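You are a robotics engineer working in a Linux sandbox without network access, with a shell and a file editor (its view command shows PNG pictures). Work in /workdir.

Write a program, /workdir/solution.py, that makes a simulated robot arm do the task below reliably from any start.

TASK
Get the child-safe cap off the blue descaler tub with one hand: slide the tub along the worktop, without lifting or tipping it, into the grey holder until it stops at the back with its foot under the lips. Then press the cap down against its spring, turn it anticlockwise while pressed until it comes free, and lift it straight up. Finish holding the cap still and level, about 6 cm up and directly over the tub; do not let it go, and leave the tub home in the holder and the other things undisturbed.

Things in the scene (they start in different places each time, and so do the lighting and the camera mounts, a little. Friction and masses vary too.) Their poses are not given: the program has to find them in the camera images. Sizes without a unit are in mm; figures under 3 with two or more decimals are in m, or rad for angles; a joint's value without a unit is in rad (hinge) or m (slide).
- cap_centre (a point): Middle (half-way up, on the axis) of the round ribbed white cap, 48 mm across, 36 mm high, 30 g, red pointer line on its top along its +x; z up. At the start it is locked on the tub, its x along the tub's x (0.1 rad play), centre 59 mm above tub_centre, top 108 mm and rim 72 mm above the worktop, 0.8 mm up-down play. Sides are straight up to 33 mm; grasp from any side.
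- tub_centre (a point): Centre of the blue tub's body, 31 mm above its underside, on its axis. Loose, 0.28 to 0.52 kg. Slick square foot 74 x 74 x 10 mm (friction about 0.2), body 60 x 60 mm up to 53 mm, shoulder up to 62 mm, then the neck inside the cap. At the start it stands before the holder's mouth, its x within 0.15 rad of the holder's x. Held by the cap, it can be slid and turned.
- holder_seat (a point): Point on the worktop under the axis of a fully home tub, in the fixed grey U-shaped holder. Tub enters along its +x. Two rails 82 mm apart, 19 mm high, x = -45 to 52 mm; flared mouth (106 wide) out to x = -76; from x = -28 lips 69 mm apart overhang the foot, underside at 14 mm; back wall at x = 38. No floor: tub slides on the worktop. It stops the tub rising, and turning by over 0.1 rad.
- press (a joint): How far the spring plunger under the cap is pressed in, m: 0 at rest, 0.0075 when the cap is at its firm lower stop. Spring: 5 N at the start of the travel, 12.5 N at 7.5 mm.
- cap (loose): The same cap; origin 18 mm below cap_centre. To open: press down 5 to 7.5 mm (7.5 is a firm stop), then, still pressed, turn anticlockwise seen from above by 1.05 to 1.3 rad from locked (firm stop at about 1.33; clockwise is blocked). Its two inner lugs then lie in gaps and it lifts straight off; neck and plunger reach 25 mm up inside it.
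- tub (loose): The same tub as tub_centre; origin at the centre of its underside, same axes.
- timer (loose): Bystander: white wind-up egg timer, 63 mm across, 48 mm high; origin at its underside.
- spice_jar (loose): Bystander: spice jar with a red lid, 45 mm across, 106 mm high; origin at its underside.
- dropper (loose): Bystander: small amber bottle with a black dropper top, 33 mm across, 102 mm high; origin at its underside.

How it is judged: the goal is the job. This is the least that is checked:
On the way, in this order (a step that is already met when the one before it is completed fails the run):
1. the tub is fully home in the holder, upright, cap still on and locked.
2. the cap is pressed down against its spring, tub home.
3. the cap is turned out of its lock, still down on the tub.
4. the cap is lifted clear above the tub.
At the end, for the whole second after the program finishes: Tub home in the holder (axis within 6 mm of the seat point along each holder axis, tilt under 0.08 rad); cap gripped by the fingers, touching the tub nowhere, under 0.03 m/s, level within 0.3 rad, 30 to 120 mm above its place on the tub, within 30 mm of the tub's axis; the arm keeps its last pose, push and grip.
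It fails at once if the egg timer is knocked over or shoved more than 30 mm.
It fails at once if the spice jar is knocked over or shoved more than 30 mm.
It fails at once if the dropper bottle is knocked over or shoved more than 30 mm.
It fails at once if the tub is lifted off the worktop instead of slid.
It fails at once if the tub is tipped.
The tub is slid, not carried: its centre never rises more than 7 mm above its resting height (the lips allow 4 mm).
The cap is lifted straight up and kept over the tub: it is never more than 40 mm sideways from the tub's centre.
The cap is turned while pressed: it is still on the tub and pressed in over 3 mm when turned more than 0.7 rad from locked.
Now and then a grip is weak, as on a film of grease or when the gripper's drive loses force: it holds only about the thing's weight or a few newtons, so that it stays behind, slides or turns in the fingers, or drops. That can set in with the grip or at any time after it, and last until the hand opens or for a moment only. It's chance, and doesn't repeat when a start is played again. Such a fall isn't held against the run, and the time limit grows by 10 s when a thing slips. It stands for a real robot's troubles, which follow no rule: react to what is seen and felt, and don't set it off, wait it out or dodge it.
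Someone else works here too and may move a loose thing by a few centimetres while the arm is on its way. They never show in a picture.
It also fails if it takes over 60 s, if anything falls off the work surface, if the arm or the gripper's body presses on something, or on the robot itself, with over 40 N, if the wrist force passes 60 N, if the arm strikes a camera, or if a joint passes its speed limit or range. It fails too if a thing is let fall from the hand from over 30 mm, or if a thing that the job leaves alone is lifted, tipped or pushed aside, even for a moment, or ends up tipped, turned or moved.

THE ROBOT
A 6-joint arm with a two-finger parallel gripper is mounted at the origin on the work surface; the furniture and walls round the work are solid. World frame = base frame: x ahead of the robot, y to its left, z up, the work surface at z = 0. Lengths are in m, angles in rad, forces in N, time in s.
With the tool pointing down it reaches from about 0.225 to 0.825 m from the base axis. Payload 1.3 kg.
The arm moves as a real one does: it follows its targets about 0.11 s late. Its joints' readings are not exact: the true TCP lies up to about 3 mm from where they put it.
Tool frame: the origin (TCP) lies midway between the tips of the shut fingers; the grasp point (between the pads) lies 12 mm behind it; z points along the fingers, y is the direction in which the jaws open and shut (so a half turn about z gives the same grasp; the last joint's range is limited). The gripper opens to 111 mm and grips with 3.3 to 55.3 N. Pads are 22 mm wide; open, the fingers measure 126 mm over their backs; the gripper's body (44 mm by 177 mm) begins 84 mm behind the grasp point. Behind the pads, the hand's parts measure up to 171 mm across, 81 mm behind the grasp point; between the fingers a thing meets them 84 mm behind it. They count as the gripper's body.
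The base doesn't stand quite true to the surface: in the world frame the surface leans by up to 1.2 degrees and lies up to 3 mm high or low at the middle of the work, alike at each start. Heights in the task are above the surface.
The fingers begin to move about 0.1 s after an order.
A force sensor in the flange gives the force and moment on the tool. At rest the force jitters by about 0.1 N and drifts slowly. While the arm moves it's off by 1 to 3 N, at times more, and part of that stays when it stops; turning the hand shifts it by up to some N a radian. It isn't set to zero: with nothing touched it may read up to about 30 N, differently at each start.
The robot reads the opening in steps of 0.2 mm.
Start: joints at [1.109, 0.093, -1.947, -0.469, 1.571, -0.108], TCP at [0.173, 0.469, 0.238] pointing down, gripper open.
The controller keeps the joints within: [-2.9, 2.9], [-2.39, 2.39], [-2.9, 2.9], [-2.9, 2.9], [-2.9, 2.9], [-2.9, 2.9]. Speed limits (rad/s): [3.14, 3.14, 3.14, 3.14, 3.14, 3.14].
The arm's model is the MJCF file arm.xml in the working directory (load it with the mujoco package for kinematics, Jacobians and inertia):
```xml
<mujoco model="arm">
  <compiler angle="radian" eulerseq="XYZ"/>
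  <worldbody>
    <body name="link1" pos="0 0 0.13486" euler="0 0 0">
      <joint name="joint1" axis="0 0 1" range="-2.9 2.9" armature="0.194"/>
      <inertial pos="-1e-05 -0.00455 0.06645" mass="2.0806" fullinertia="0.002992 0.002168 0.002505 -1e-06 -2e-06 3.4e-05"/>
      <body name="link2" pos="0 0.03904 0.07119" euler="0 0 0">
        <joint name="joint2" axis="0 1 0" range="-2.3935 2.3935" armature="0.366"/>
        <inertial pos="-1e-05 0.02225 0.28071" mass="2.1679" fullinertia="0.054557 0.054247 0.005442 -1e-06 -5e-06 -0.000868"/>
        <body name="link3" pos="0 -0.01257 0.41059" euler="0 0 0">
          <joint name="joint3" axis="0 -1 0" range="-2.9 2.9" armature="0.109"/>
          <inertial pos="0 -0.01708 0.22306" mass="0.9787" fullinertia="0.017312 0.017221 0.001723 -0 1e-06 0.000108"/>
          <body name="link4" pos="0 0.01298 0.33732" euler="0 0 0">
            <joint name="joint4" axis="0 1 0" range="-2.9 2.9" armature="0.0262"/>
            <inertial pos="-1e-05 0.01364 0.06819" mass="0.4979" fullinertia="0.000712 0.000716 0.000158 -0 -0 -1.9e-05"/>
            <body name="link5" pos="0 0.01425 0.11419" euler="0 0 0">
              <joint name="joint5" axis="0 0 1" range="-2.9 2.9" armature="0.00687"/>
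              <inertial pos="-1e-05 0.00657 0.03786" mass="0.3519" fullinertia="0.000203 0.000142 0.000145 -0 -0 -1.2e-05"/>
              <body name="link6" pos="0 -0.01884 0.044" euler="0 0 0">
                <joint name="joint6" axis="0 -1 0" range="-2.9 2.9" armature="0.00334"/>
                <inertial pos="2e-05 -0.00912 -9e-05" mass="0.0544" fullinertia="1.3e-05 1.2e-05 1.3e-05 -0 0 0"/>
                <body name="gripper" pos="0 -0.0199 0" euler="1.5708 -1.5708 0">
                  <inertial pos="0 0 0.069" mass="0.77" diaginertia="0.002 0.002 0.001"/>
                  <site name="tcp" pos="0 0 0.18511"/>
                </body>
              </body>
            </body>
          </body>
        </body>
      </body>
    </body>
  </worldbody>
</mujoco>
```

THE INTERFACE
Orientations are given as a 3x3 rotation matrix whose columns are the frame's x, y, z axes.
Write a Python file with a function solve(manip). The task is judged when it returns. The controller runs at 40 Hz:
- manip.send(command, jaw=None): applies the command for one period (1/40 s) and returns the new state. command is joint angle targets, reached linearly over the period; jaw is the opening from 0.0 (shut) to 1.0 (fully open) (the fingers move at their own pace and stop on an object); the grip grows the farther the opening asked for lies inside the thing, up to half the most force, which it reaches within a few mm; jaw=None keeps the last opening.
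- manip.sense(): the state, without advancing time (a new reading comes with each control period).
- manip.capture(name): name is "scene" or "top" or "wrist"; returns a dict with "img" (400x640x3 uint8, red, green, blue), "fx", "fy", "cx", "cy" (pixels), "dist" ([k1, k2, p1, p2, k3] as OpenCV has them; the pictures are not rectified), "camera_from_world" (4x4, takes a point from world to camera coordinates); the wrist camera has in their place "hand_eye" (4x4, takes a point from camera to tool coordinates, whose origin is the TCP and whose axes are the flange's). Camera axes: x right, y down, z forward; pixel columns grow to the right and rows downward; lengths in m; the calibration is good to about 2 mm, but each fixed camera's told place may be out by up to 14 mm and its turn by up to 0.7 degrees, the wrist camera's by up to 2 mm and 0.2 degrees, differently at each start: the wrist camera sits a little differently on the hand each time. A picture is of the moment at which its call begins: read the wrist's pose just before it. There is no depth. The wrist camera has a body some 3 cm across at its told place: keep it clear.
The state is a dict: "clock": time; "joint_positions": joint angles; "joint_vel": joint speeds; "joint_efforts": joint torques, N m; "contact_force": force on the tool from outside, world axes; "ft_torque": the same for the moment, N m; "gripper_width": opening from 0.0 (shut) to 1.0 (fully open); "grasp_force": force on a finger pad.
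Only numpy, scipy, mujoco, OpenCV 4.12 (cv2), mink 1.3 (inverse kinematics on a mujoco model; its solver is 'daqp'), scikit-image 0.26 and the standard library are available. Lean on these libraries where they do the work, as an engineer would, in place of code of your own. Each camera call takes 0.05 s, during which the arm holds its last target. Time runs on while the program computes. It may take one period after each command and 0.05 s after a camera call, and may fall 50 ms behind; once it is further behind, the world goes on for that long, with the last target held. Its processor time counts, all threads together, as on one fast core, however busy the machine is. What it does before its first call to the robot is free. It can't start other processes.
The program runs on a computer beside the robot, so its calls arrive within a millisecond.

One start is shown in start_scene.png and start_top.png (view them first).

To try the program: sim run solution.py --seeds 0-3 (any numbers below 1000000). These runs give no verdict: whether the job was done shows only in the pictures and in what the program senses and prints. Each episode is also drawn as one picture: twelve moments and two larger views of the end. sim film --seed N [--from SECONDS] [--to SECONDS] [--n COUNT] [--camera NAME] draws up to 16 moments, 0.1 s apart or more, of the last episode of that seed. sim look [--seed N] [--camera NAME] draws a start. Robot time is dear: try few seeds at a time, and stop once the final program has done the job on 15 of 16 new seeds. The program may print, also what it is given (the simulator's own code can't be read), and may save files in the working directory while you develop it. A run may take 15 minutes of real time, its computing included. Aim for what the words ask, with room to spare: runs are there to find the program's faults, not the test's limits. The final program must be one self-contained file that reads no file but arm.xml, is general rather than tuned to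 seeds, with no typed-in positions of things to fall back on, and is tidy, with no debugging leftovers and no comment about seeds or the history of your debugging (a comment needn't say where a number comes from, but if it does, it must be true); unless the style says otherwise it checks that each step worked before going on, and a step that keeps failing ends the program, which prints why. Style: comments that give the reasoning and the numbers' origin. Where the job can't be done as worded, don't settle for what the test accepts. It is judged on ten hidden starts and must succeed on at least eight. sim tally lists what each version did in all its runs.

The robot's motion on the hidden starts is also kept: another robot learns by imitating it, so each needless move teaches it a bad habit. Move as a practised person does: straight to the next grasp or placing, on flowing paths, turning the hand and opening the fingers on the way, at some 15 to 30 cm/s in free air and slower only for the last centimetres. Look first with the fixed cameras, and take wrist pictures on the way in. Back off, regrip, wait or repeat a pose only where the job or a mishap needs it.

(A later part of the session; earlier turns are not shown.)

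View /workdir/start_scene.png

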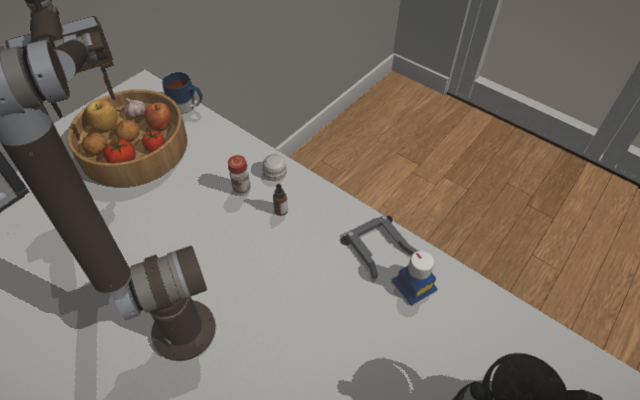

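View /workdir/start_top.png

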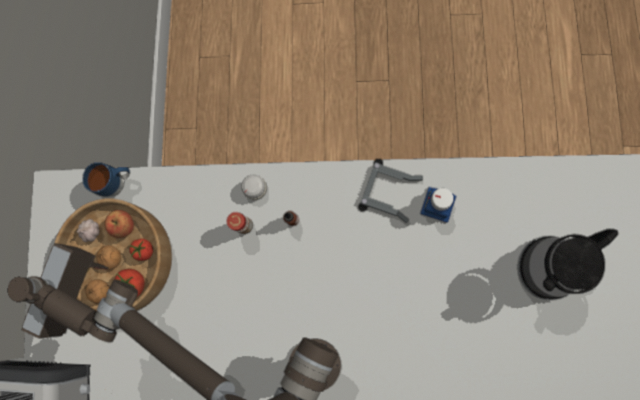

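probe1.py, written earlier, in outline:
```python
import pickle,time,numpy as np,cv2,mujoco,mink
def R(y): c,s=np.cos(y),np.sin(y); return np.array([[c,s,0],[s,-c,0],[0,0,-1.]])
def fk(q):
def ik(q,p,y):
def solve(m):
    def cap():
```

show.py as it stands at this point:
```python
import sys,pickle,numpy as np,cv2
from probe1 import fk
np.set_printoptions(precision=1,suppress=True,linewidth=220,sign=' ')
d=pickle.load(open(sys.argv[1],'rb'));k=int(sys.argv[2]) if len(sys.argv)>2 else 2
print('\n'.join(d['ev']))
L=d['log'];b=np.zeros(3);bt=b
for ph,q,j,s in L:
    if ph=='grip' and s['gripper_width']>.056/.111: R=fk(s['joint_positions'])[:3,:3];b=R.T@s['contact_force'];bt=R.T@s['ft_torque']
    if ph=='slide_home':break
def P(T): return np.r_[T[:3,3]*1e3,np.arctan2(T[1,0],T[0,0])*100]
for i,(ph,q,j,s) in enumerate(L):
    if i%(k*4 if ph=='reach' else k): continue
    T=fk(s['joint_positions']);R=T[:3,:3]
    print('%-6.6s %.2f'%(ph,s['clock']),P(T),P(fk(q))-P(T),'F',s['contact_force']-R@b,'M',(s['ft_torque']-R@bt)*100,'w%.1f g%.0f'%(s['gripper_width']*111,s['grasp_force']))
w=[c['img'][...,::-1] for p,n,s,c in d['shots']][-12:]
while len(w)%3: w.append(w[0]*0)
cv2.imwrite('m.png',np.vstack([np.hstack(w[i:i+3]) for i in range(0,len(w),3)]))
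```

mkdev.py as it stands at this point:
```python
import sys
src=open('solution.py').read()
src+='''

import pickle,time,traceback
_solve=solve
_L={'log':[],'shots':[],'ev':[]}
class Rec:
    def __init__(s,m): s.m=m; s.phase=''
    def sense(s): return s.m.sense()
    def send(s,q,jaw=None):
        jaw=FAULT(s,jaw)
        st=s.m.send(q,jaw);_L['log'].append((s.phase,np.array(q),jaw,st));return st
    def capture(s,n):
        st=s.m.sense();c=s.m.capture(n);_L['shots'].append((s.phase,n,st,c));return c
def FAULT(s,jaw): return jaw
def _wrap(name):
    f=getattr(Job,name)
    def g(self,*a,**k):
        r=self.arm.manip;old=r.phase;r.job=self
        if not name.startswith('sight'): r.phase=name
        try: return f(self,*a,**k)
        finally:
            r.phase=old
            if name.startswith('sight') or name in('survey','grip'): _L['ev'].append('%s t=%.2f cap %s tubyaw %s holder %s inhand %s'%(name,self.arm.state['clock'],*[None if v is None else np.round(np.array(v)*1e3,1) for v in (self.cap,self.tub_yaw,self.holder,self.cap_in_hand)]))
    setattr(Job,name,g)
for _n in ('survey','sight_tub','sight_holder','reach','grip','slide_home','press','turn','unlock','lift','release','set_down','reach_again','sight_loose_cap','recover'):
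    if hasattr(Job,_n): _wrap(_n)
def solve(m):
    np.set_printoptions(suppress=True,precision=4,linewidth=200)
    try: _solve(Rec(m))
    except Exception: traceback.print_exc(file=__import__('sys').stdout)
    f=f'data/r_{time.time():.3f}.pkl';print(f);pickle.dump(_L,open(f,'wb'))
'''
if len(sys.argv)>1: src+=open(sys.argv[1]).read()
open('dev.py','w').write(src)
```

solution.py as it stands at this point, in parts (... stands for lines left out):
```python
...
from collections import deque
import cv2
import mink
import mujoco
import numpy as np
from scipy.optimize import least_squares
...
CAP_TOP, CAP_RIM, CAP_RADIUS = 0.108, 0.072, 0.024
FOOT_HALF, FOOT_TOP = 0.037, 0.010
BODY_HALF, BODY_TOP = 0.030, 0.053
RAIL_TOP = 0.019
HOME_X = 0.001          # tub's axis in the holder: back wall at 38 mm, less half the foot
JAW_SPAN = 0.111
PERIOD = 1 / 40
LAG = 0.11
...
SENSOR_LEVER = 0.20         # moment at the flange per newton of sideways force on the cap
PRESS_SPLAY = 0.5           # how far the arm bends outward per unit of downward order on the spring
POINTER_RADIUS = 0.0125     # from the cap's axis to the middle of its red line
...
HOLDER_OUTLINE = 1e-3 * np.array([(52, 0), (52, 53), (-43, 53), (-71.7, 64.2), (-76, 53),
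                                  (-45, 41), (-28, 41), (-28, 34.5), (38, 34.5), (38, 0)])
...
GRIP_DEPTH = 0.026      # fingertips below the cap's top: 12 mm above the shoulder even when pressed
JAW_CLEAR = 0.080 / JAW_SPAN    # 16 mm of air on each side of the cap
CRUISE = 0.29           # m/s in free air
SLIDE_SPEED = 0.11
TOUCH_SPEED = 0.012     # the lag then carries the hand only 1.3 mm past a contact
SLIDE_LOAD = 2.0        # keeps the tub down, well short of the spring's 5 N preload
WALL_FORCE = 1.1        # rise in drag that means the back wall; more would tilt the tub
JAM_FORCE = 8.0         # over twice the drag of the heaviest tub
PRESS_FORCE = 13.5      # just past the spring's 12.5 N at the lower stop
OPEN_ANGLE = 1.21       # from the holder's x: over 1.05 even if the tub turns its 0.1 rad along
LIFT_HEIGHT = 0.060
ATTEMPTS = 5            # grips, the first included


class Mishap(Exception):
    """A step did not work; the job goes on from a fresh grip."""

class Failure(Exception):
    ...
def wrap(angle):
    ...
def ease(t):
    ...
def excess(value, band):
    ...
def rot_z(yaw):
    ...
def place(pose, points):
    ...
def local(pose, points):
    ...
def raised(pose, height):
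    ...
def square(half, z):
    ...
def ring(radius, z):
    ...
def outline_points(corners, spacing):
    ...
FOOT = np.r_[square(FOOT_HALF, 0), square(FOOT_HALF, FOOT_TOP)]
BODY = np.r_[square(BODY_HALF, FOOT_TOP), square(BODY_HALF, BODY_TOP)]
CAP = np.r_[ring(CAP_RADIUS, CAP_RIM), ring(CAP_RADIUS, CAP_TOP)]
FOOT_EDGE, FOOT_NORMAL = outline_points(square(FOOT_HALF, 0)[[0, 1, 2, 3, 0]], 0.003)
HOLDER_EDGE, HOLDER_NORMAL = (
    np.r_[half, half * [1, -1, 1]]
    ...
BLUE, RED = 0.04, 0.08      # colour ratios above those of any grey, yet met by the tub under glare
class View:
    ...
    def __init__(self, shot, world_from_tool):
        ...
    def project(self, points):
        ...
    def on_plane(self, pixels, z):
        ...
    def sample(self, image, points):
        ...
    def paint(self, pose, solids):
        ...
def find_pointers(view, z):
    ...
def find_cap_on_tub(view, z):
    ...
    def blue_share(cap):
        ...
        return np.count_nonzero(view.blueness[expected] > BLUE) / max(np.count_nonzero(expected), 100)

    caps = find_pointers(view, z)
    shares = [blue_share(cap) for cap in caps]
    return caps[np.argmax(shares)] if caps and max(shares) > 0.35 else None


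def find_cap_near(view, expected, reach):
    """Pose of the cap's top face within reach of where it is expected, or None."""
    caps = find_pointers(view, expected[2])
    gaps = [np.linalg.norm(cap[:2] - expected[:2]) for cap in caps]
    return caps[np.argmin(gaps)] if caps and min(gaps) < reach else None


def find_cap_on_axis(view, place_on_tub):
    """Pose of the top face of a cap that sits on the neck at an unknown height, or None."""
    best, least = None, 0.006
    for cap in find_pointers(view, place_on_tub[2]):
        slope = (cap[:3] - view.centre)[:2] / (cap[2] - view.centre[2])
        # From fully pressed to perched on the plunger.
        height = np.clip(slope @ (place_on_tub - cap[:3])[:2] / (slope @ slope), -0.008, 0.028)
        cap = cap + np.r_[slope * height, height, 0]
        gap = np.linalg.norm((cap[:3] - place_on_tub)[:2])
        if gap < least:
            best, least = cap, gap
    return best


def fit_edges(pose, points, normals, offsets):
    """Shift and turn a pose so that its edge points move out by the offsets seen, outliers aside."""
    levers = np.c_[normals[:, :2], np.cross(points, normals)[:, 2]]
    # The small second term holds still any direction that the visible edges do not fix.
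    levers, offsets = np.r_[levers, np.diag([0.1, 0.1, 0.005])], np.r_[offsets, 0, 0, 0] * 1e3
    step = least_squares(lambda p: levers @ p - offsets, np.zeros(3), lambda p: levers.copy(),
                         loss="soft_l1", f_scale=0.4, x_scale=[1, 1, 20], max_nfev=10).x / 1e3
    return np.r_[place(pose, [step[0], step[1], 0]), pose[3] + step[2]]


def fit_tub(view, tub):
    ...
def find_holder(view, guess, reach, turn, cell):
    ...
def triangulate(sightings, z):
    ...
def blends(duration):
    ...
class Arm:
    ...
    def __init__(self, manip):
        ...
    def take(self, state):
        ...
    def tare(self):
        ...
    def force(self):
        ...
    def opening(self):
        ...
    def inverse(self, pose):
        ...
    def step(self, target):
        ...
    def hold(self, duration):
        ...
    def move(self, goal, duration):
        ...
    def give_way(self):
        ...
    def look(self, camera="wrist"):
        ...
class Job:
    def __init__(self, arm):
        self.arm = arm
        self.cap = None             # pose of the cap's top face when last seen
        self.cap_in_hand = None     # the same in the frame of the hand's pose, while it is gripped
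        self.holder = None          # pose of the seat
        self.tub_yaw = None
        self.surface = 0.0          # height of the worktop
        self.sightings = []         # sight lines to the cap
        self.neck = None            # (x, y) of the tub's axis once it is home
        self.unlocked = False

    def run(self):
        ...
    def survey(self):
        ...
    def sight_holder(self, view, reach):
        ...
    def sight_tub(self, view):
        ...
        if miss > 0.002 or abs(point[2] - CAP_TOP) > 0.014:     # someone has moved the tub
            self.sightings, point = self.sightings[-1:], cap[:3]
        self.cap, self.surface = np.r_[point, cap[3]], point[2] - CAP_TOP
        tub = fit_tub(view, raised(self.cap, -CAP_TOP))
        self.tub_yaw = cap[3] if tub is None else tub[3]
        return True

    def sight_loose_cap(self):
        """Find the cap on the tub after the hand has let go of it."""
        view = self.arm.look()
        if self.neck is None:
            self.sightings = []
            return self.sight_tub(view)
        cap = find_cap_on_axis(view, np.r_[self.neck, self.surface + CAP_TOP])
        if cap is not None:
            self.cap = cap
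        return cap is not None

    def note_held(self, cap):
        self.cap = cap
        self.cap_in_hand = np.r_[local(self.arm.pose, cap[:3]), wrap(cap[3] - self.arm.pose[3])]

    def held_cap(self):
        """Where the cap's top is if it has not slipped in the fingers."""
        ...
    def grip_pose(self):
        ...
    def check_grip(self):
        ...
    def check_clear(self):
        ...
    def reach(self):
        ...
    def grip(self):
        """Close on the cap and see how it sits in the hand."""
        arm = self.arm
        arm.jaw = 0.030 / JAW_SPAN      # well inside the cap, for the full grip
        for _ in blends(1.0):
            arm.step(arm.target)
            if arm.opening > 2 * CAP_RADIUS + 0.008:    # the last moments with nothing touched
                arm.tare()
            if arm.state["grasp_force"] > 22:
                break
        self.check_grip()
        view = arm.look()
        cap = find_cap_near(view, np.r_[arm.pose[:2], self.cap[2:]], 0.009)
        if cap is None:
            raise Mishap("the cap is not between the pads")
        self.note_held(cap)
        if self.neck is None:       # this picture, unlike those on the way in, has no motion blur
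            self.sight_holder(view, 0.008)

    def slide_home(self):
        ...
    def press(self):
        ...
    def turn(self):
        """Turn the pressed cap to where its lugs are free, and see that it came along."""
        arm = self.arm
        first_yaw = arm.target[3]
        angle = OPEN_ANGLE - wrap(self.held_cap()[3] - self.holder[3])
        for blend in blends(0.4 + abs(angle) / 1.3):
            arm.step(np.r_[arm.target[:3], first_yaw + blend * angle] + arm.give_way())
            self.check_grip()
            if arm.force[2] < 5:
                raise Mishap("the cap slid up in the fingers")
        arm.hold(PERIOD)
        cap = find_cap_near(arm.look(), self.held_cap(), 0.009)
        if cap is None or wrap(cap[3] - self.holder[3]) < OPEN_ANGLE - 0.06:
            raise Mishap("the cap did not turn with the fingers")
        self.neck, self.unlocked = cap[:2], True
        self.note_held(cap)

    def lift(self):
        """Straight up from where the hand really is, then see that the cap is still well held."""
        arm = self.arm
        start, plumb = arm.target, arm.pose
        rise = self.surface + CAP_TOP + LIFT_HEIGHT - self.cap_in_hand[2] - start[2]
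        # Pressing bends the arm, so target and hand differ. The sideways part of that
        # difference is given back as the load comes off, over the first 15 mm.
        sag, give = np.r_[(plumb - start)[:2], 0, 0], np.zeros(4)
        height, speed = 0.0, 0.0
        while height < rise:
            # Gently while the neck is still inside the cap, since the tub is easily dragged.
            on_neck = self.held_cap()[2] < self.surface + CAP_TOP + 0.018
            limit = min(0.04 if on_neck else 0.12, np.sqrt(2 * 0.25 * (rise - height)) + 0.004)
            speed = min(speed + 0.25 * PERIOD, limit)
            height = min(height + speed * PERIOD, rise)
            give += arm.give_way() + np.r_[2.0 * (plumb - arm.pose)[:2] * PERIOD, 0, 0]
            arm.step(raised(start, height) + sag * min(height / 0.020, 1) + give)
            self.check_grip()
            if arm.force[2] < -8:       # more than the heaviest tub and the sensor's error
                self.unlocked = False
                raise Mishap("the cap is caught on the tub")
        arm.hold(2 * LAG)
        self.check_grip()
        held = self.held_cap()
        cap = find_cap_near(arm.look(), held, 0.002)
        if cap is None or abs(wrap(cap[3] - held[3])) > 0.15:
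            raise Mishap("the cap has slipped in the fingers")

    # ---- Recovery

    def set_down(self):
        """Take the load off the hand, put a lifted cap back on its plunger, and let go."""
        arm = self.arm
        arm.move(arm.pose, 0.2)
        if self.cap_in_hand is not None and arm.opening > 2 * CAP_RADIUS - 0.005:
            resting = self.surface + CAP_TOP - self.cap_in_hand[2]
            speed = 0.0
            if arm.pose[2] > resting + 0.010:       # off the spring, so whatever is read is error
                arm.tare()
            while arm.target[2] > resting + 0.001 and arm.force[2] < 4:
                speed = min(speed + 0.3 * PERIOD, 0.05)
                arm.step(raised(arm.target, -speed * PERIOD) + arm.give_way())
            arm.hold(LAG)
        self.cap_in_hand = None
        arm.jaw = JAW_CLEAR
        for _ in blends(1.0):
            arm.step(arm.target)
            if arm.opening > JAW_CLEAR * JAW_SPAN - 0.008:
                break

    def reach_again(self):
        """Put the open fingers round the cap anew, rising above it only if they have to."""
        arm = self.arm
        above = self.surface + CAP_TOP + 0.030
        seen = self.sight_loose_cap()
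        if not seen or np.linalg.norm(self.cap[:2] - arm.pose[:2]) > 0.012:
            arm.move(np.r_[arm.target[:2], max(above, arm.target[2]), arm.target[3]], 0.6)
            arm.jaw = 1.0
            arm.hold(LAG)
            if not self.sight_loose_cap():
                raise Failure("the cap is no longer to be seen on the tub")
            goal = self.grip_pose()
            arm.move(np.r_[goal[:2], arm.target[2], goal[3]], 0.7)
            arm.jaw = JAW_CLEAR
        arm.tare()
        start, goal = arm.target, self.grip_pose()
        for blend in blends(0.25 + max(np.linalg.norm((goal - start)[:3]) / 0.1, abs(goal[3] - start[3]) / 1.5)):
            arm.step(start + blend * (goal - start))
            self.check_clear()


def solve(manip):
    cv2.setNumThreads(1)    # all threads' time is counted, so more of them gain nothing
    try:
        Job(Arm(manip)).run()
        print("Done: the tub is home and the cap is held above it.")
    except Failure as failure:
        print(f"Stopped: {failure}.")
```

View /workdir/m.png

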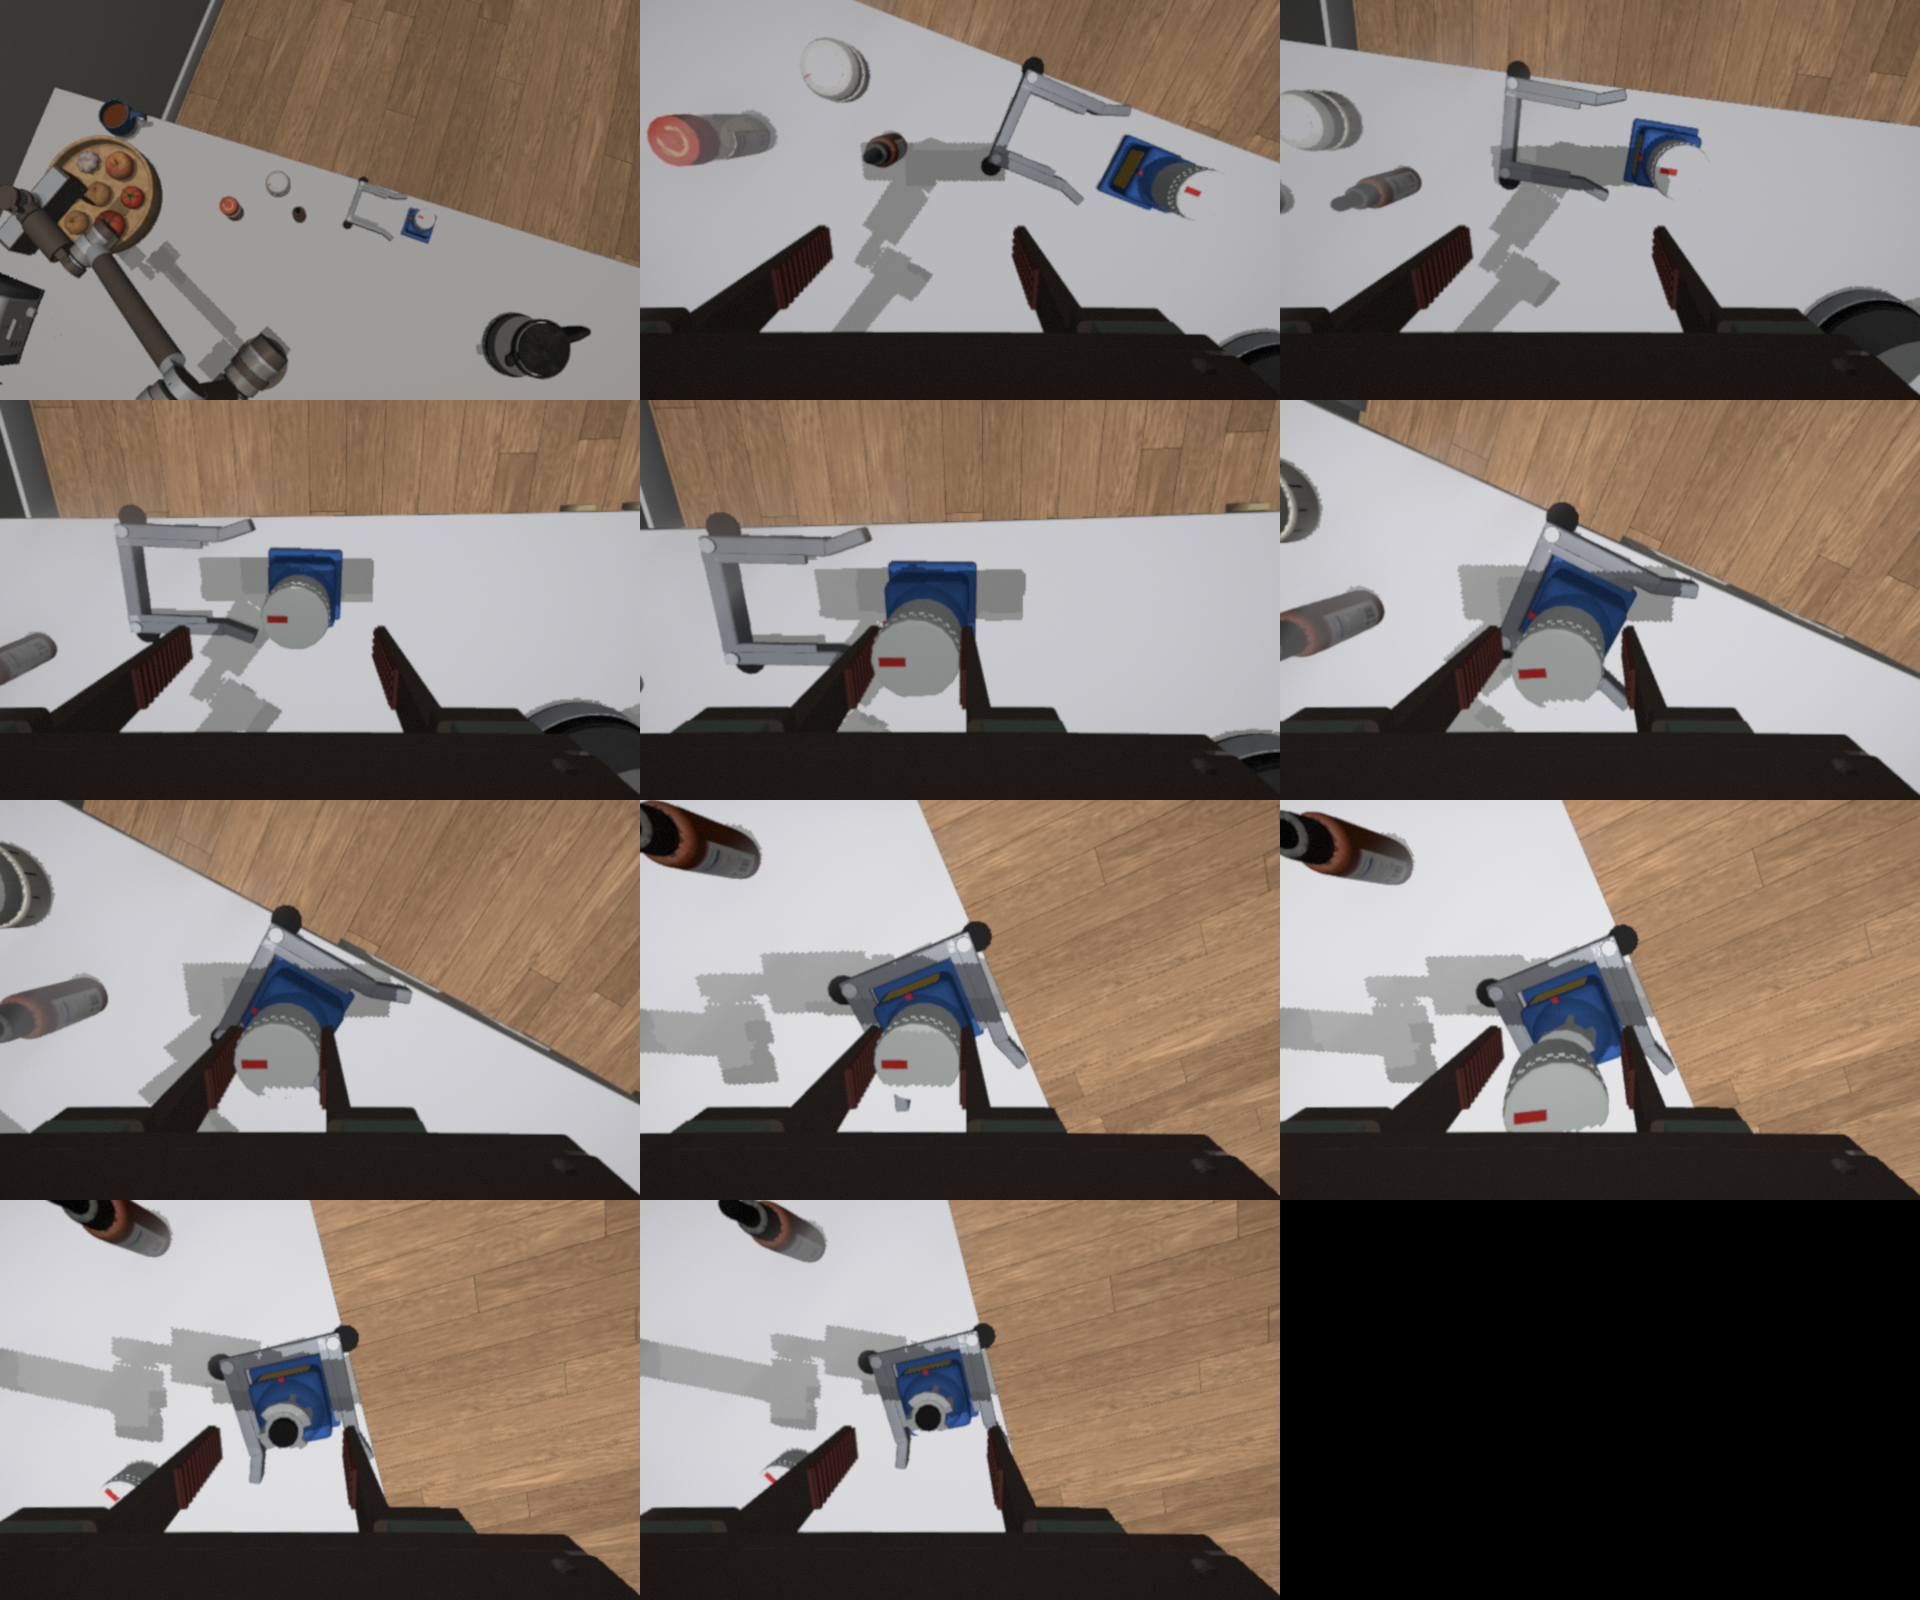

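```bash
cd /workdir; cat > a6.py <<'E'
import pickle,glob,sys,re,numpy as np,cv2
import solution as S
from probe1 import fk
for f in sorted(glob.glob('data/r_*'))[1:]:
    d=pickle.load(open(f,'rb'));e=[x for x in d['ev'] if x.startswith('grip')][0]
    h=np.array(re.search(r'holder \[(.*?)\]',e).group(1).split(),float)/1e3;o=[]
    for p,n,s,c in d['shots']:
        if p not in('grip','turn','lift'):continue
        T=fk(s['joint_positions']);v=S.View(c,T);y=np.arctan2(T[1,0],T[0,0])
        cap=S.find_cap_near(v,np.r_[T[:2,3],T[2,3]+.026,0],.009)
        if cap is None: continue
        o.append('%s inhand %.3f rel %.3f'%(p,S.wrap(cap[3]-y),S.wrap(cap[3]-h[3])))
        if p=='lift':
            # label direction = tub yaw
            im=c['img'].astype(float);k=((im[...,0]-im[...,2])/(im.sum(2)+20)>.12)&(im[...,1]>.6*im[...,0]);r,cc=np.nonzero(k)
            P=S.local(h,v.on_plane(np.c_[cc,r],h[2]+.035));m=(abs(P[:,0]-.03)<.012)&(abs(P[:,1])<.016)
            if m.sum()>20:o.append('tubyaw %.3f'%-np.polyfit(P[m,1],P[m,0],1)[0])
    print(f[-11:-4],' | '.join(o))
E
python a6.py
```

```text
860.593 grip inhand 1.569 rel 0.144 | turn inhand 1.549 rel 1.182 | lift inhand 1.571 rel 1.209 | tubyaw 0.003
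989.784 grip inhand 1.559 rel 0.088 | turn inhand 1.529 rel 1.158 | lift inhand 1.529 rel 1.170 | tubyaw 0.001
117.006 grip inhand 1.565 rel 0.122 | turn inhand 1.532 rel 1.167 | lift inhand 1.559 rel 1.200 | tubyaw 0.009
117.276 grip inhand 1.570 rel 0.127 | turn inhand 1.544 rel 1.172 | lift inhand 1.570 rel 1.207 | tubyaw 0.004
117.407 grip inhand 1.568 rel -0.115 | turn inhand 1.543 rel 1.176 | lift inhand 1.567 rel 1.207 | tubyaw 0.014
117.709 grip inhand 1.575 rel -0.010 | turn inhand 1.537 rel 1.165 | lift inhand 1.571 rel 1.203 | tubyaw 0.004
154.822 grip inhand 1.564 rel -0.091 | turn inhand 1.550 rel 1.178 | lift inhand 1.571 rel 1.215 | tubyaw 0.004
157.041 grip inhand 1.560 rel -0.058 | turn inhand 1.515 rel 1.164 | lift inhand 1.539 rel 1.189 | tubyaw 0.000
229.260 grip inhand 1.571 rel -0.048 | grip inhand 1.573 rel -0.009 | turn inhand 1.543 rel 1.173 | lift inhand 1.580 rel 1.221 | tubyaw 0.012
273.664 grip inhand 1.564 rel 0.013 | grip inhand 1.564 rel 0.517 | turn inhand 1.524 rel 1.149
324.966 grip inhand 1.571 rel 0.121 | turn inhand 1.541 rel 1.169
402.766 grip inhand 1.571 rel -0.039 | grip inhand 1.575 rel -0.035 | turn inhand 1.541 rel 1.147 | lift inhand 1.556 rel 1.180 | tubyaw 0.008 | grip inhand 1.571 rel 1.170 | lift inhand 1.571 rel 1.172 | tubyaw 0.001
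```

```bash
cd /workdir; cat > ed.py <<'E'
s=open('solution.py').read()
def rep(a,b):
    global s
    assert s.count(a)==1,(s.count(a),a); s=s.replace(a,b)
def between(a,b,new):
    global s
    i=s.index(a);j=s.index(b,i);s=s[:i]+new+s[j:]
rep('''OPEN_ANGLE = 1.21       # from the holder's x: over 1.05 even if the tub turns its 0.1 rad along
''','''OPEN_ANGLE = 1.22       # less some 0.04 of twist in hand and pads, the middle of 1.05 to 1.3
''')
rep('< OPEN_ANGLE - 0.06:','< OPEN_ANGLE - 0.11:')
between('def find_cap_on_axis','def fit_edges','')
rep('''def find_cap_near(view, expected, reach):
    """Pose of the cap's top face within reach of where it is expected, or None."""
    caps = find_pointers(view, expected[2])
''','''def find_cap_near(view, expected, reach):
    """Pose of the cap's top face within reach, and a quarter turn, of the expected one; or None."""
    caps = [cap for cap in find_pointers(view, expected[2]) if abs(wrap(cap[3] - expected[3])) < np.pi / 2]
''')
between('    def sight_loose_cap','    def note_held','''    def sight_seated_cap(self):
        """Find the cap, properly on the tub, after the hand has let go of it."""
        view = self.arm.look()
        if self.neck is None:
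            self.sightings = []
            return self.sight_tub(view)
        seated = np.r_[self.neck, self.surface + CAP_TOP, self.cap[3]]
        cap = find_cap_near(view, seated, 0.005)
        if cap is not None:
            self.cap = cap
        return cap is not None

''')
rep('''        self.cap = None             # pose of the cap's top face when last seen''','''        self.cap = None             # pose of the cap's top face, as last known''')
rep('''        for _ in blends(1.0):
            arm.step(arm.target)
            if arm.opening > 2 * CAP_RADIUS + 0.008:''','''        for _ in blends(0.8):
            arm.step(arm.target)
            if arm.opening > 2 * CAP_RADIUS + 0.008:''')
rep('''np.r_[arm.pose[:2], self.cap[2:]], 0.009)''','''np.r_[arm.pose[:2], self.cap[2:]], 0.010)''')
rep('''            limit = min(0.04 if on_neck else 0.12, np.sqrt(2 * 0.25 * (rise - height)) + 0.004)
            speed = min(speed + 0.25 * PERIOD, limit)
''','''            limit = min(0.045 if on_neck else 0.12, np.sqrt(2 * 0.25 * (rise - height)) + 0.004)
            speed = min(speed + 0.3 * PERIOD, limit)
''')
between('    def set_down','def solve','''    def set_down(self):
        """Bring the cap to rest on its plunger, neither pressed nor lifted, and let go."""
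        arm = self.arm
        for _ in blends(0.25):      # stop, and take back the push that the target's lead makes
            arm.step(arm.target + np.r_[0.25 * (arm.pose - arm.target)[:3], 0])
        if self.cap_in_hand is not None:
            resting = self.surface + CAP_TOP - self.cap_in_hand[2]
            if arm.pose[2] < resting + 0.010:
                # Let the spring up first: it would shoot an unlocked cap out of opening fingers.
                while arm.force[2] > 2.5 and arm.pose[2] < resting and arm.target[2] < resting + 0.010:
                    arm.step(raised(arm.target, 0.02 * PERIOD) + arm.give_way())
            else:
                arm.tare()
                speed = 0.0
                while arm.target[2] > resting and arm.force[2] < 3 and arm.opening > 2 * CAP_RADIUS - 0.005:
                    speed = min(speed + 0.3 * PERIOD, 0.045)
                    centring = np.r_[2.0 * (self.neck - self.held_cap()[:2]) * PERIOD, 0, 0]
                    arm.step(raised(arm.target, -speed * PERIOD) + centring + arm.give_way())
            self.cap, self.cap_in_hand = self.held_cap(), None
        arm.jaw = JAW_CLEAR
        for _ in blends(1.0):
            arm.step(arm.target)
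            if arm.opening > JAW_CLEAR * JAW_SPAN - 0.008:
                break

    def reach_again(self):
        """Put the open fingers round the cap anew, rising above it only if they have to."""
        arm = self.arm
        if not self.sight_seated_cap() or np.linalg.norm(self.cap[:2] - arm.pose[:2]) > 0.012:
            arm.jaw = 1.0
            arm.move(np.r_[arm.target[:2], self.surface + CAP_TOP + 0.040, arm.target[3]], 0.7)
            arm.hold(LAG)
            if self.sight_seated_cap():
                goal = self.grip_pose()
            elif self.unlocked:
                goal = self.grip_for_perched_cap()
            else:
                raise Failure("the cap is no longer to be seen on the tub")
            arm.move(np.r_[goal[:2], arm.target[2], goal[3]], 0.6 + abs(goal[3] - arm.target[3]) / 1.5)
        else:
            goal = self.grip_pose()
        arm.tare()
        start = arm.target
        for blend in blends(0.25 + max(np.linalg.norm((goal - start)[:3]) / 0.1, abs(goal[3] - start[3]) / 1.2)):
            arm.step(start + blend * (goal - start))
            self.check_clear()
        arm.hold(LAG)

    def grip_for_perched_cap(self):
        """The grip for a fallen cap that hangs askew on the neck.

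        Two pictures, with the hand turned between them, place the cap's top. The jaws are set
        in line with its lean, so that closing them rights it.
        """
        arm = self.arm
        expected = np.r_[self.neck, self.surface + CAP_TOP + 0.010, self.cap[3]]
        square_yaw = wrap(self.holder[3] - np.pi / 2)
        sightings = []
        for yaw in (arm.target[3], square_yaw if arm.target[3] > square_yaw + 0.6 else square_yaw + 1.2):
            if sightings:
                arm.move(np.r_[arm.target[:3], yaw], 1.2)
                arm.hold(LAG)
            view = arm.look()
            cap = find_cap_near(view, expected, 0.030)
            if cap is None:
                raise Failure("the cap has fallen off the tub")
            sightings.append((view.centre, cap[:3]))
        top, _ = triangulate(sightings, expected[2])
        self.cap = np.r_[top, cap[3]]
        lean = top[:2] - self.neck
        # Of the two equal grips, the one that keeps the last joint near the middle of its range.
        bearing = np.arctan2(self.neck[1], self.neck[0])
        yaw = bearing + wrap(2 * (np.arctan2(lean[1], lean[0]) + np.pi / 2 - bearing)) / 2
        return np.r_[self.neck, top[2] - GRIP_DEPTH, yaw]


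''')
open('solution.py','w').write(s)
E
python ed.py; sed -i "s/'sight_loose_cap'/'sight_seated_cap','grip_for_perched_cap'/" mkdev.py
mk(){ (echo; echo "PHASE,DELAY,WIDTH,SPOOF,DROP=$2"; cat fbase.txt) > f.txt; python mkdev.py f.txt; cp dev.py dev_$1.py; }
mk b "'turn',0.55,48.2,False,False"; mk c "'lift',1.35,52,True,True"; mk e "'turn',1.15,48.1,False,False"
(sim run dev_b.py --seeds 201;  sim run dev_c.py --seeds 202,205; sim run dev_e.py --seeds 204) | grep -v ' run$'; python summ.py 4
```

View /workdir/m.png

```text
seed 201: ran (19.62 s)
  peaks (forces smoothed over 0.04 s; joint_speed as a share of its limit): {'wrist_N': 21.81, 'joint_speed': 0.53}
  printed:
    fault on 8.05
    Mishap at 8.2 s: the grip is weak.
    Mishap at 10.0 s: the grip is weak.
    Mishap at 11.5 s: the grip is weak.
    Mishap at 13.1 s: the grip is weak.
    Done: the tub is home and the cap is held above it.
    data/r_1799219600.002.pkl
seed 201 drawn, picture: /workdir/pics/film_20_201.png
seed 202: ran (19.37 s)
  peaks (forces smoothed over 0.04 s; joint_speed as a share of its limit): {'wrist_N': 19.4, 'joint_speed': 0.6}
  printed:
    fault on 10.4
    Mishap at 10.8 s: the cap has slipped in the fingers.
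    Done: the tub is home and the cap is held above it.
    data/r_1799219645.617.pkl
seed 205: stopped at 18.95 s: joint 6 passed its speed limit (18.95 s)
  peaks (forces smoothed over 0.04 s; joint_speed as a share of its limit): {'wrist_N': 21.84, 'joint_speed': 1.1}
  printed:
    fault on 10.525
    Mishap at 11.0 s: the cap has slipped in the fingers.
    Mishap at 16.9 s: the fingers are not on the cap.
seed 202 drawn, picture: /workdir/pics/film_22_202.png
seed 205 drawn, picture: /workdir/pics/film_22_205.png
seed 204: ran (14.85 s)
  peaks (forces smoothed over 0.04 s; joint_speed as a share of its limit): {'wrist_N': 18.07, 'joint_speed': 0.54}
  printed:
    Mishap at 4.6 s: the grip is weak.
    fault on 10.175
    Mishap at 10.5 s: the grip is weak.
    Done: the tub is home and the cap is held above it.
    data/r_1799219701.361.pkl
seed 204 drawn, picture: /workdir/pics/film_23_204.png
402.766 T16.6 grips3 surf2.5 moved119 /109 start [-133.     9.6] inhand [-0.6 -0.6] | slide dz [-1.7  0. ] Fz [-1.5  7.6] Fs2.3 end [ 4.1  1.3] | press7.6 F21 | lift wander7.2 Fmin-2.2 Fs3.8 up58 dot [28.5 -0.3]
600.002 T18.3 grips5 surf3.8 moved5 /4 start [-125.4    0.7] inhand [ 0.7 -0.2] | slide dz [-1.3 -0. ] Fz [-1.5  5.4] Fs2.4 end [ 5.6  0.6] | press8.2 F22 | lift wander2.9 Fmin-2.4 Fs3.9 up59 dot [26.6 -3.6]
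645.617 T18.0 grips2 surf4.1 moved17 /4 start [-130.8   -1.1] inhand [ 0.6  0.3] | slide dz [-1.3 -0. ] Fz [-2.4  4.4] Fs2.1 end [ 5.1  0.4] | press7.6 F19 | lift wander3.9 Fmin-3.0 Fs4.2 up60 dot [ 29.8   3.3]
701.361 T13.5 grips3 surf3.2 moved19 /4 start [-136.6   -6.9] inhand [ 0.1 -0. ] | slide dz [-1.6 -0.1] Fz [-1.6  2.6] Fs2.4 end [ 4.9 -0.4] | press8.4 F19 | lift wander3.2 Fmin-1.8 Fs3.2 up60 dot [ 29.7   1.1]
```

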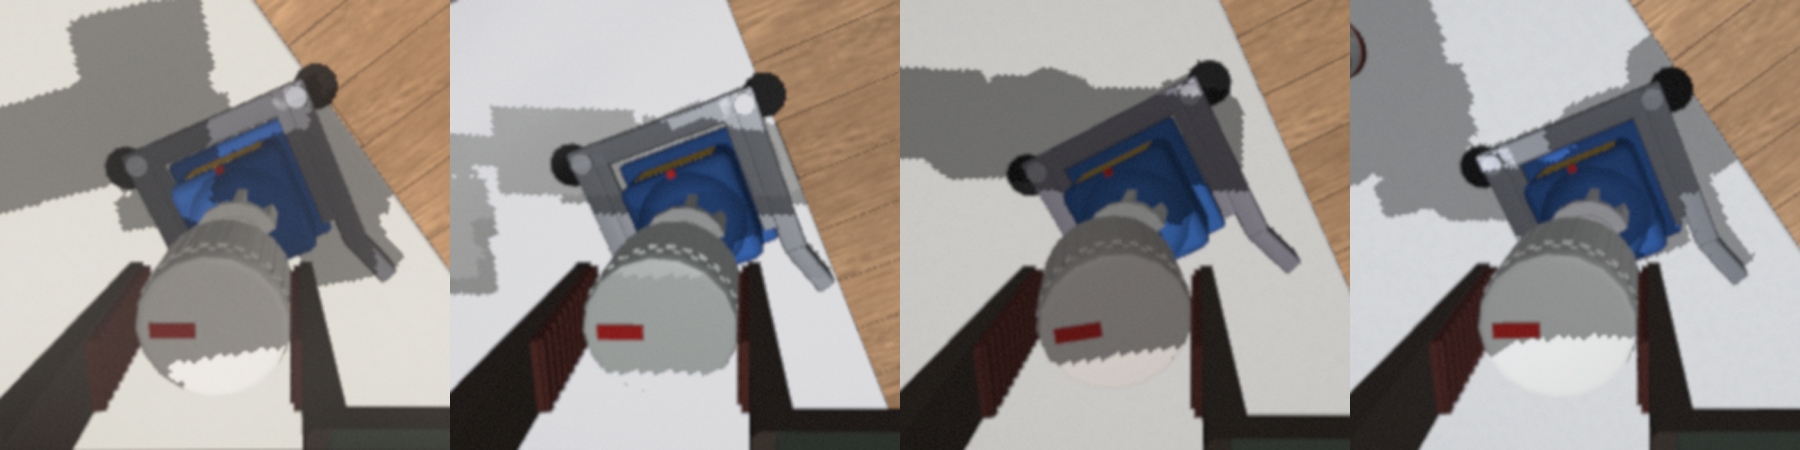

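```bash
cd /workdir; python show.py data/r_1799219600.002.pkl 3 | awk '($2>8.0 && $2<12) || /^grip t=|seated/'; sim film --seed 205 --from 10.5 --to 18.9 --n 16 --camera wrist
```

```bash
cd /workdir; cp $(ls -t pics/part*205*|head -1) m2.png
```

View /workdir/m2.png

```text
grip t=4.40 cap [ 444.2 -270.6  111.8 1537.4] tubyaw 1533.3 holder [ 450.7 -145.4    3.8 1524.6] inhand [   0.7   -0.2   25.9 1564.4]
sight_seated_cap t=8.90 cap [ 451.8 -139.8  111.8 2069.5] tubyaw 1533.3 holder [ 450.7 -145.4    3.8 1524.6] inhand None
grip t=9.75 cap [ 452.5 -140.5  111.8 2064.8] tubyaw 1533.3 holder [ 450.7 -145.4    3.8 1524.6] inhand [  -0.    -1.6   26.3 1565.4]
sight_seated_cap t=10.53 cap [ 452.5 -140.5  111.8 2062.5] tubyaw 1533.3 holder [ 450.7 -145.4    3.8 1524.6] inhand None
grip t=11.30 cap [ 453.  -140.9  111.8 2048.8] tubyaw 1533.3 holder [ 450.7 -145.4    3.8 1524.6] inhand [  -0.7   -1.6   25.5 1555.5]
sight_seated_cap t=12.07 cap [ 453.2 -140.9  111.8 2061.8] tubyaw 1533.3 holder [ 450.7 -145.4    3.8 1524.6] inhand None
grip t=12.85 cap [ 453.6 -141.4  111.8 2050.2] tubyaw 1533.3 holder [ 450.7 -145.4    3.8 1524.6] inhand [  -0.5   -1.6   26.2 1557.9]
sight_seated_cap t=13.68 cap [ 455.1 -142.4  111.8 2047.1] tubyaw 1533.3 holder [ 450.7 -145.4    3.8 1524.6] inhand None
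grip t=14.45 cap [ 455.6 -142.8  111.8 2037.6] tubyaw 1533.3 holder [ 450.7 -145.4    3.8 1524.6] inhand [  -0.4   -1.5   26.6 1559.6]
turn   8.07 [ 450.5 -140.4   77.4   26.5] [-11.2   1.  -10.9  15.9] F [ 0.9 -0.8 15.3] M [ 3.1 26.6 -8.3] w47.7 g28
turn   8.15 [ 450.5 -140.4   77.4   37.7] [-11.4   1.  -10.9  17.3] F [ 1.2 -0.3 16.4] M [ 2.6 20.8 -7.4] w47.7 g28
set_do 8.22 [ 449.2 -140.8   76.1   49.4] [-5.4  0.9 -5.1 10. ] F [ 6.1 -4.4  8.6] M [-44.4 -52.2  -9. ] w48.2 g5
set_do 8.30 [ 448.5 -141.1   75.3   55.8] [-1.7  0.6 -1.4  3.5] F [ 6.6 -3.4  6.8] M [-69.7 -57.9  -9.1] w48.2 g4
set_do 8.38 [ 447.6 -141.3   74.2   58. ] [-0.1  0.4  0.2  1.4] F [ 5.5 -3.5  5.1] M [-76.  -32.3  -8.8] w48.2 g3
set_do 8.45 [ 447.5 -141.3   74.    58.6] [ 0.   0.1  0.8  0.7] F [ 4.8 -3.2  4.6] M [-71.5 -20.7 -11.7] w48.2 g2
set_do 8.53 [ 447.5 -141.3   73.8   59. ] [ 0.2 -0.5  2.5  0.4] F [ 5.1 -3.7  4.4] M [-71.4 -29.4  -8.7] w48.2 g2
set_do 8.60 [ 447.  -141.1   74.1   59.2] [ 0.9 -1.3  3.7  0.1] F [ 5.8 -3.8  1.8] M [-72.8 -37.2  -6.3] w48.2 g2
set_do 8.68 [ 446.4 -140.6   74.6   59.4] [ 1.5 -1.8  3.2 -0. ] F [ 4.9 -2.9 -0.1] M [-64.3 -28.1  -6.5] w48.2 g3
set_do 8.75 [ 445.5 -139.8   74.4   59.4] [ 2.4 -2.6  3.4 -0.1] F [ 2.4 -1.6 -0.7] M [-34.7   8.3  -7.9] w51.8 g1
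set_do 8.82 [ 446.8 -135.8   74.3   59.7] [ 1.1 -6.6  3.5 -0.4] F [ 2.7 -0.3  0.1] M [ 0.8  4.4 -2.6] w61.7 g0
set_do 8.90 [ 446.5 -137.3   75.    59.9] [ 1.5 -5.1  2.8 -0.6] F [ 3.  -0.  -0.5] M [-0.3  7.2 -6.4] w73.3 g0
reach_ 9.03 [ 446.7 -139.7   76.1   59.8] [ 1.5 -2.5  2.2 -1.1] F [ 3.6  0.  -0.7] M [ 1.5  7.  -4.8] w79.5 g0
reach_ 9.10 [ 447.3 -140.6   77.1   59.1] [ 2.1 -0.8  3.7 -3.2] F [ 3.2 -0.1 -1.4] M [-2.8  8.5 -4.9] w79.9 g0
reach_ 9.18 [ 448.2 -141.4   79.2   56.7] [ 2.7  1.   4.6 -4.5] F [ 2.1 -0.1 -0.9] M [-2.6  5.1 -3.2] w79.9 g0
reach_ 9.25 [ 449.2 -142.2   82.1   53.4] [ 2.5  2.4  3.5 -3.3] F [ 2.5  0.2  0.1] M [-0.2  6.5 -5.6] w79.9 g0
reach_ 9.32 [ 450.2 -142.7   84.5   50.9] [ 1.6  3.   1.3 -1. ] F [ 2.5  0.5 -0.8] M [-3.2  4.5 -5. ] w79.9 g0
reach_ 9.40 [ 450.7 -142.3   85.4   49.9] [ 1.1  2.5  0.4 -0. ] F [ 3.1  0.4 -0.5] M [-1.8  6.6 -3.8] w79.9 g0
grip   9.47 [ 450.7 -141.8   85.5   49.6] [ 1.1  2.1  0.3  0.3] F [ 2.8 -0.4 -1. ] M [ 0.5  7.9 -4.7] w79.9 g0
grip   9.55 [ 451.  -141.3   85.5   49.6] [ 0.8  1.6  0.3  0.3] F [ 2.9 -0.4 -0.3] M [-2.   7.4 -3.1] w76.5 g0
grip   9.62 [ 451.2 -140.9   85.6   49.7] [ 0.6  1.1  0.2  0.2] F [ 2.7 -0.5 -0.4] M [ 1.6  7.1 -4.6] w66.6 g0
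grip   9.70 [ 451.4 -140.4   85.7   49.7] [ 0.4  0.7  0.2  0.1] F [ 3.2 -0.5 -0.6] M [-1.3  6.5 -5.2] w55.0 g0
press  9.82 [ 451.8 -139.1   85.6   50. ] [-0.1 -0.5  0.2 -0.1] F [ 2.3 -0.5 -0.7] M [ 5.1 14.7 -2.1] w47.5 g28
press  9.90 [ 451.8 -139.1   85.6   50. ] [-0.5 -0.  -0.7 -0.1] F [ 2.9 -1.1 -1.6] M [ 0.6  4.8 -2.2] w47.5 g28
press  9.97 [ 451.8 -139.1   85.6   50. ] [-1.3  0.3 -2.4 -0.1] F [ 3.1 -0.9 -1.1] M [-0.5  4.2 -4.4] w47.9 g7
set_do 10.05 [ 452.8 -138.5   86.1   50. ] [-1.5 -0.4 -1.5 -0.1] F [ 3.3 -0.6 -0.7] M [ 4.3 11.6 -5.9] w47.9 g2
set_do 10.12 [ 453.4 -138.2   86.5   50. ] [-0.9 -0.3 -0.8 -0.1] F [ 3.3 -0.7 -0.7] M [-1.9  2.8 -5.6] w47.9 g2
set_do 10.20 [ 453.1 -138.4   86.4   49.9] [-0.2 -0.  -0.3 -0.1] F [ 3.2 -0.4 -0.8] M [ 0.9  9.8 -3.8] w47.9 g2
set_do 10.28 [ 452.5 -138.7   86.2   49.9] [ 0.4  0.3  0.  -0. ] F [ 3.1 -0.4 -0.4] M [-2.5  1.4 -4. ] w47.9 g2
set_do 10.35 [ 451.6 -139.2   85.7   49.9] [ 1.4  0.8  0.5 -0. ] F [ 2.8 -0.5 -0.4] M [-2.8  7.9 -3.9] w49.0 g0
set_do 10.43 [ 451.7 -138.9   85.7   49.9] [ 1.2  0.5  0.5 -0. ] F [ 2.7 -0.3 -0.5] M [ 2.1  4.  -3.8] w57.8 g0
set_do 10.50 [ 452.2 -138.9   86.    49.9] [ 0.7  0.5  0.2 -0. ] F [ 2.6 -0.4 -0.5] M [-0.7  4.6 -2.7] w69.0 g0
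reach_ 10.62 [ 452.6 -138.7   86.1   49.9] [ 0.3  0.2  0.  -0. ] F [ 2.8 -0.  -0. ] M [ 0.8  5.8 -4.7] w79.1 g0
reach_ 10.70 [ 452.7 -138.6   86.2   49.9] [ 0.  -0.6 -0.2 -0.3] F [ 2.8 -0.3  0.1] M [-2.1  6.5 -3.3] w79.8 g0
reach_ 10.78 [ 452.8 -138.6   86.3   49.8] [-0.3 -1.6 -0.4 -0.5] F [ 3.1 -0.1 -0.1] M [-0.3  7.  -2.6] w79.9 g0
reach_ 10.85 [ 452.9 -138.5   86.3   49.7] [-0.5 -1.9 -0.5 -0.5] F [ 2.8 -0.3 -0.2] M [-0.1  5.5 -3.6] w79.9 g0
reach_ 10.93 [ 453.  -138.5   86.3   49.6] [-0.5 -1.9 -0.5 -0.5] F [ 2.9  0.  -0.3] M [ 0.1  6.1 -4.3] w79.9 g0
grip   11.00 [ 452.9 -138.9   86.4   49.5] [-0.5 -1.6 -0.5 -0.4] F [ 2.6 -0.7 -0.2] M [-0.2  7.  -3.8] w79.9 g0
grip   11.07 [ 452.8 -139.2   86.4   49.5] [-0.4 -1.2 -0.5 -0.3] F [ 2.5 -0.8  0.1] M [-1.9  5.8 -3.5] w78.8 g0
grip   11.15 [ 452.7 -139.6   86.4   49.4] [-0.3 -0.8 -0.5 -0.2] F [ 2.8  0.  -0.3] M [ 0.1  5.  -3.4] w70.2 g0
grip   11.22 [ 452.7 -139.9   86.4   49.3] [-0.2 -0.6 -0.6 -0.1] F [ 2.7 -0.  -0.5] M [-0.5  7.3 -3.6] w58.9 g0
grip   11.30 [ 452.8 -139.2   86.3   49.3] [-0.3 -1.3 -0.5 -0.2] F [ 3.1 -0.7 -1.6] M [-2.7  2.4 -4. ] w47.7 g27
press  11.43 [ 452.9 -139.2   86.3   49.3] [-0.5 -0.3 -1.  -0.2] F [ 2.6 -0.1 -0.3] M [ 1.2 13.2 -2.9] w47.5 g28
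press  11.50 [ 452.9 -139.2   86.3   49.3] [-1.1  0.2 -2.5 -0.1] F [ 2.8  0.1 -0.8] M [ 0.1 10.1 -3.5] w47.7 g16
set_do 11.57 [ 454.1 -138.6   86.5   49.2] [-1.9 -0.4 -1.9 -0. ] F [ 2.2 -0.6 -0.9] M [ 2.7 10.  -3. ] w47.9 g2
set_do 11.65 [ 454.2 -138.6   86.5   49.2] [-0.8 -0.2 -0.8 -0. ] F [ 2.7 -0.3 -0.3] M [ 6.  14.2 -4.3] w47.9 g1
set_do 11.72 [ 454.2 -138.6   86.5   49.1] [-0.3 -0.  -0.4  0. ] F [ 2.9 -0.2 -0.4] M [10.7 12.5 -2.8] w47.9 g1
set_do 11.80 [ 453.6 -138.9   86.2   49. ] [ 0.5  0.3  0.1  0.1] F [ 3.  -0.3  0.2] M [-2.9  6.3 -4.5] w47.9 g1
set_do 11.88 [ 453.3 -139.1   86.1   49. ] [ 0.7  0.4  0.3  0.2] F [ 3.1  0.1 -0.4] M [ 1.  11.2 -3.1] w47.9 g1
set_do 11.95 [ 453.4 -139.4   86.2   49. ] [ 0.6  0.7  0.1  0.2] F [ 3.1 -0.4 -0.6] M [-0.7  8.5 -5.9] w54.4 g0
picture: /workdir/pics/part_1_205.png
```

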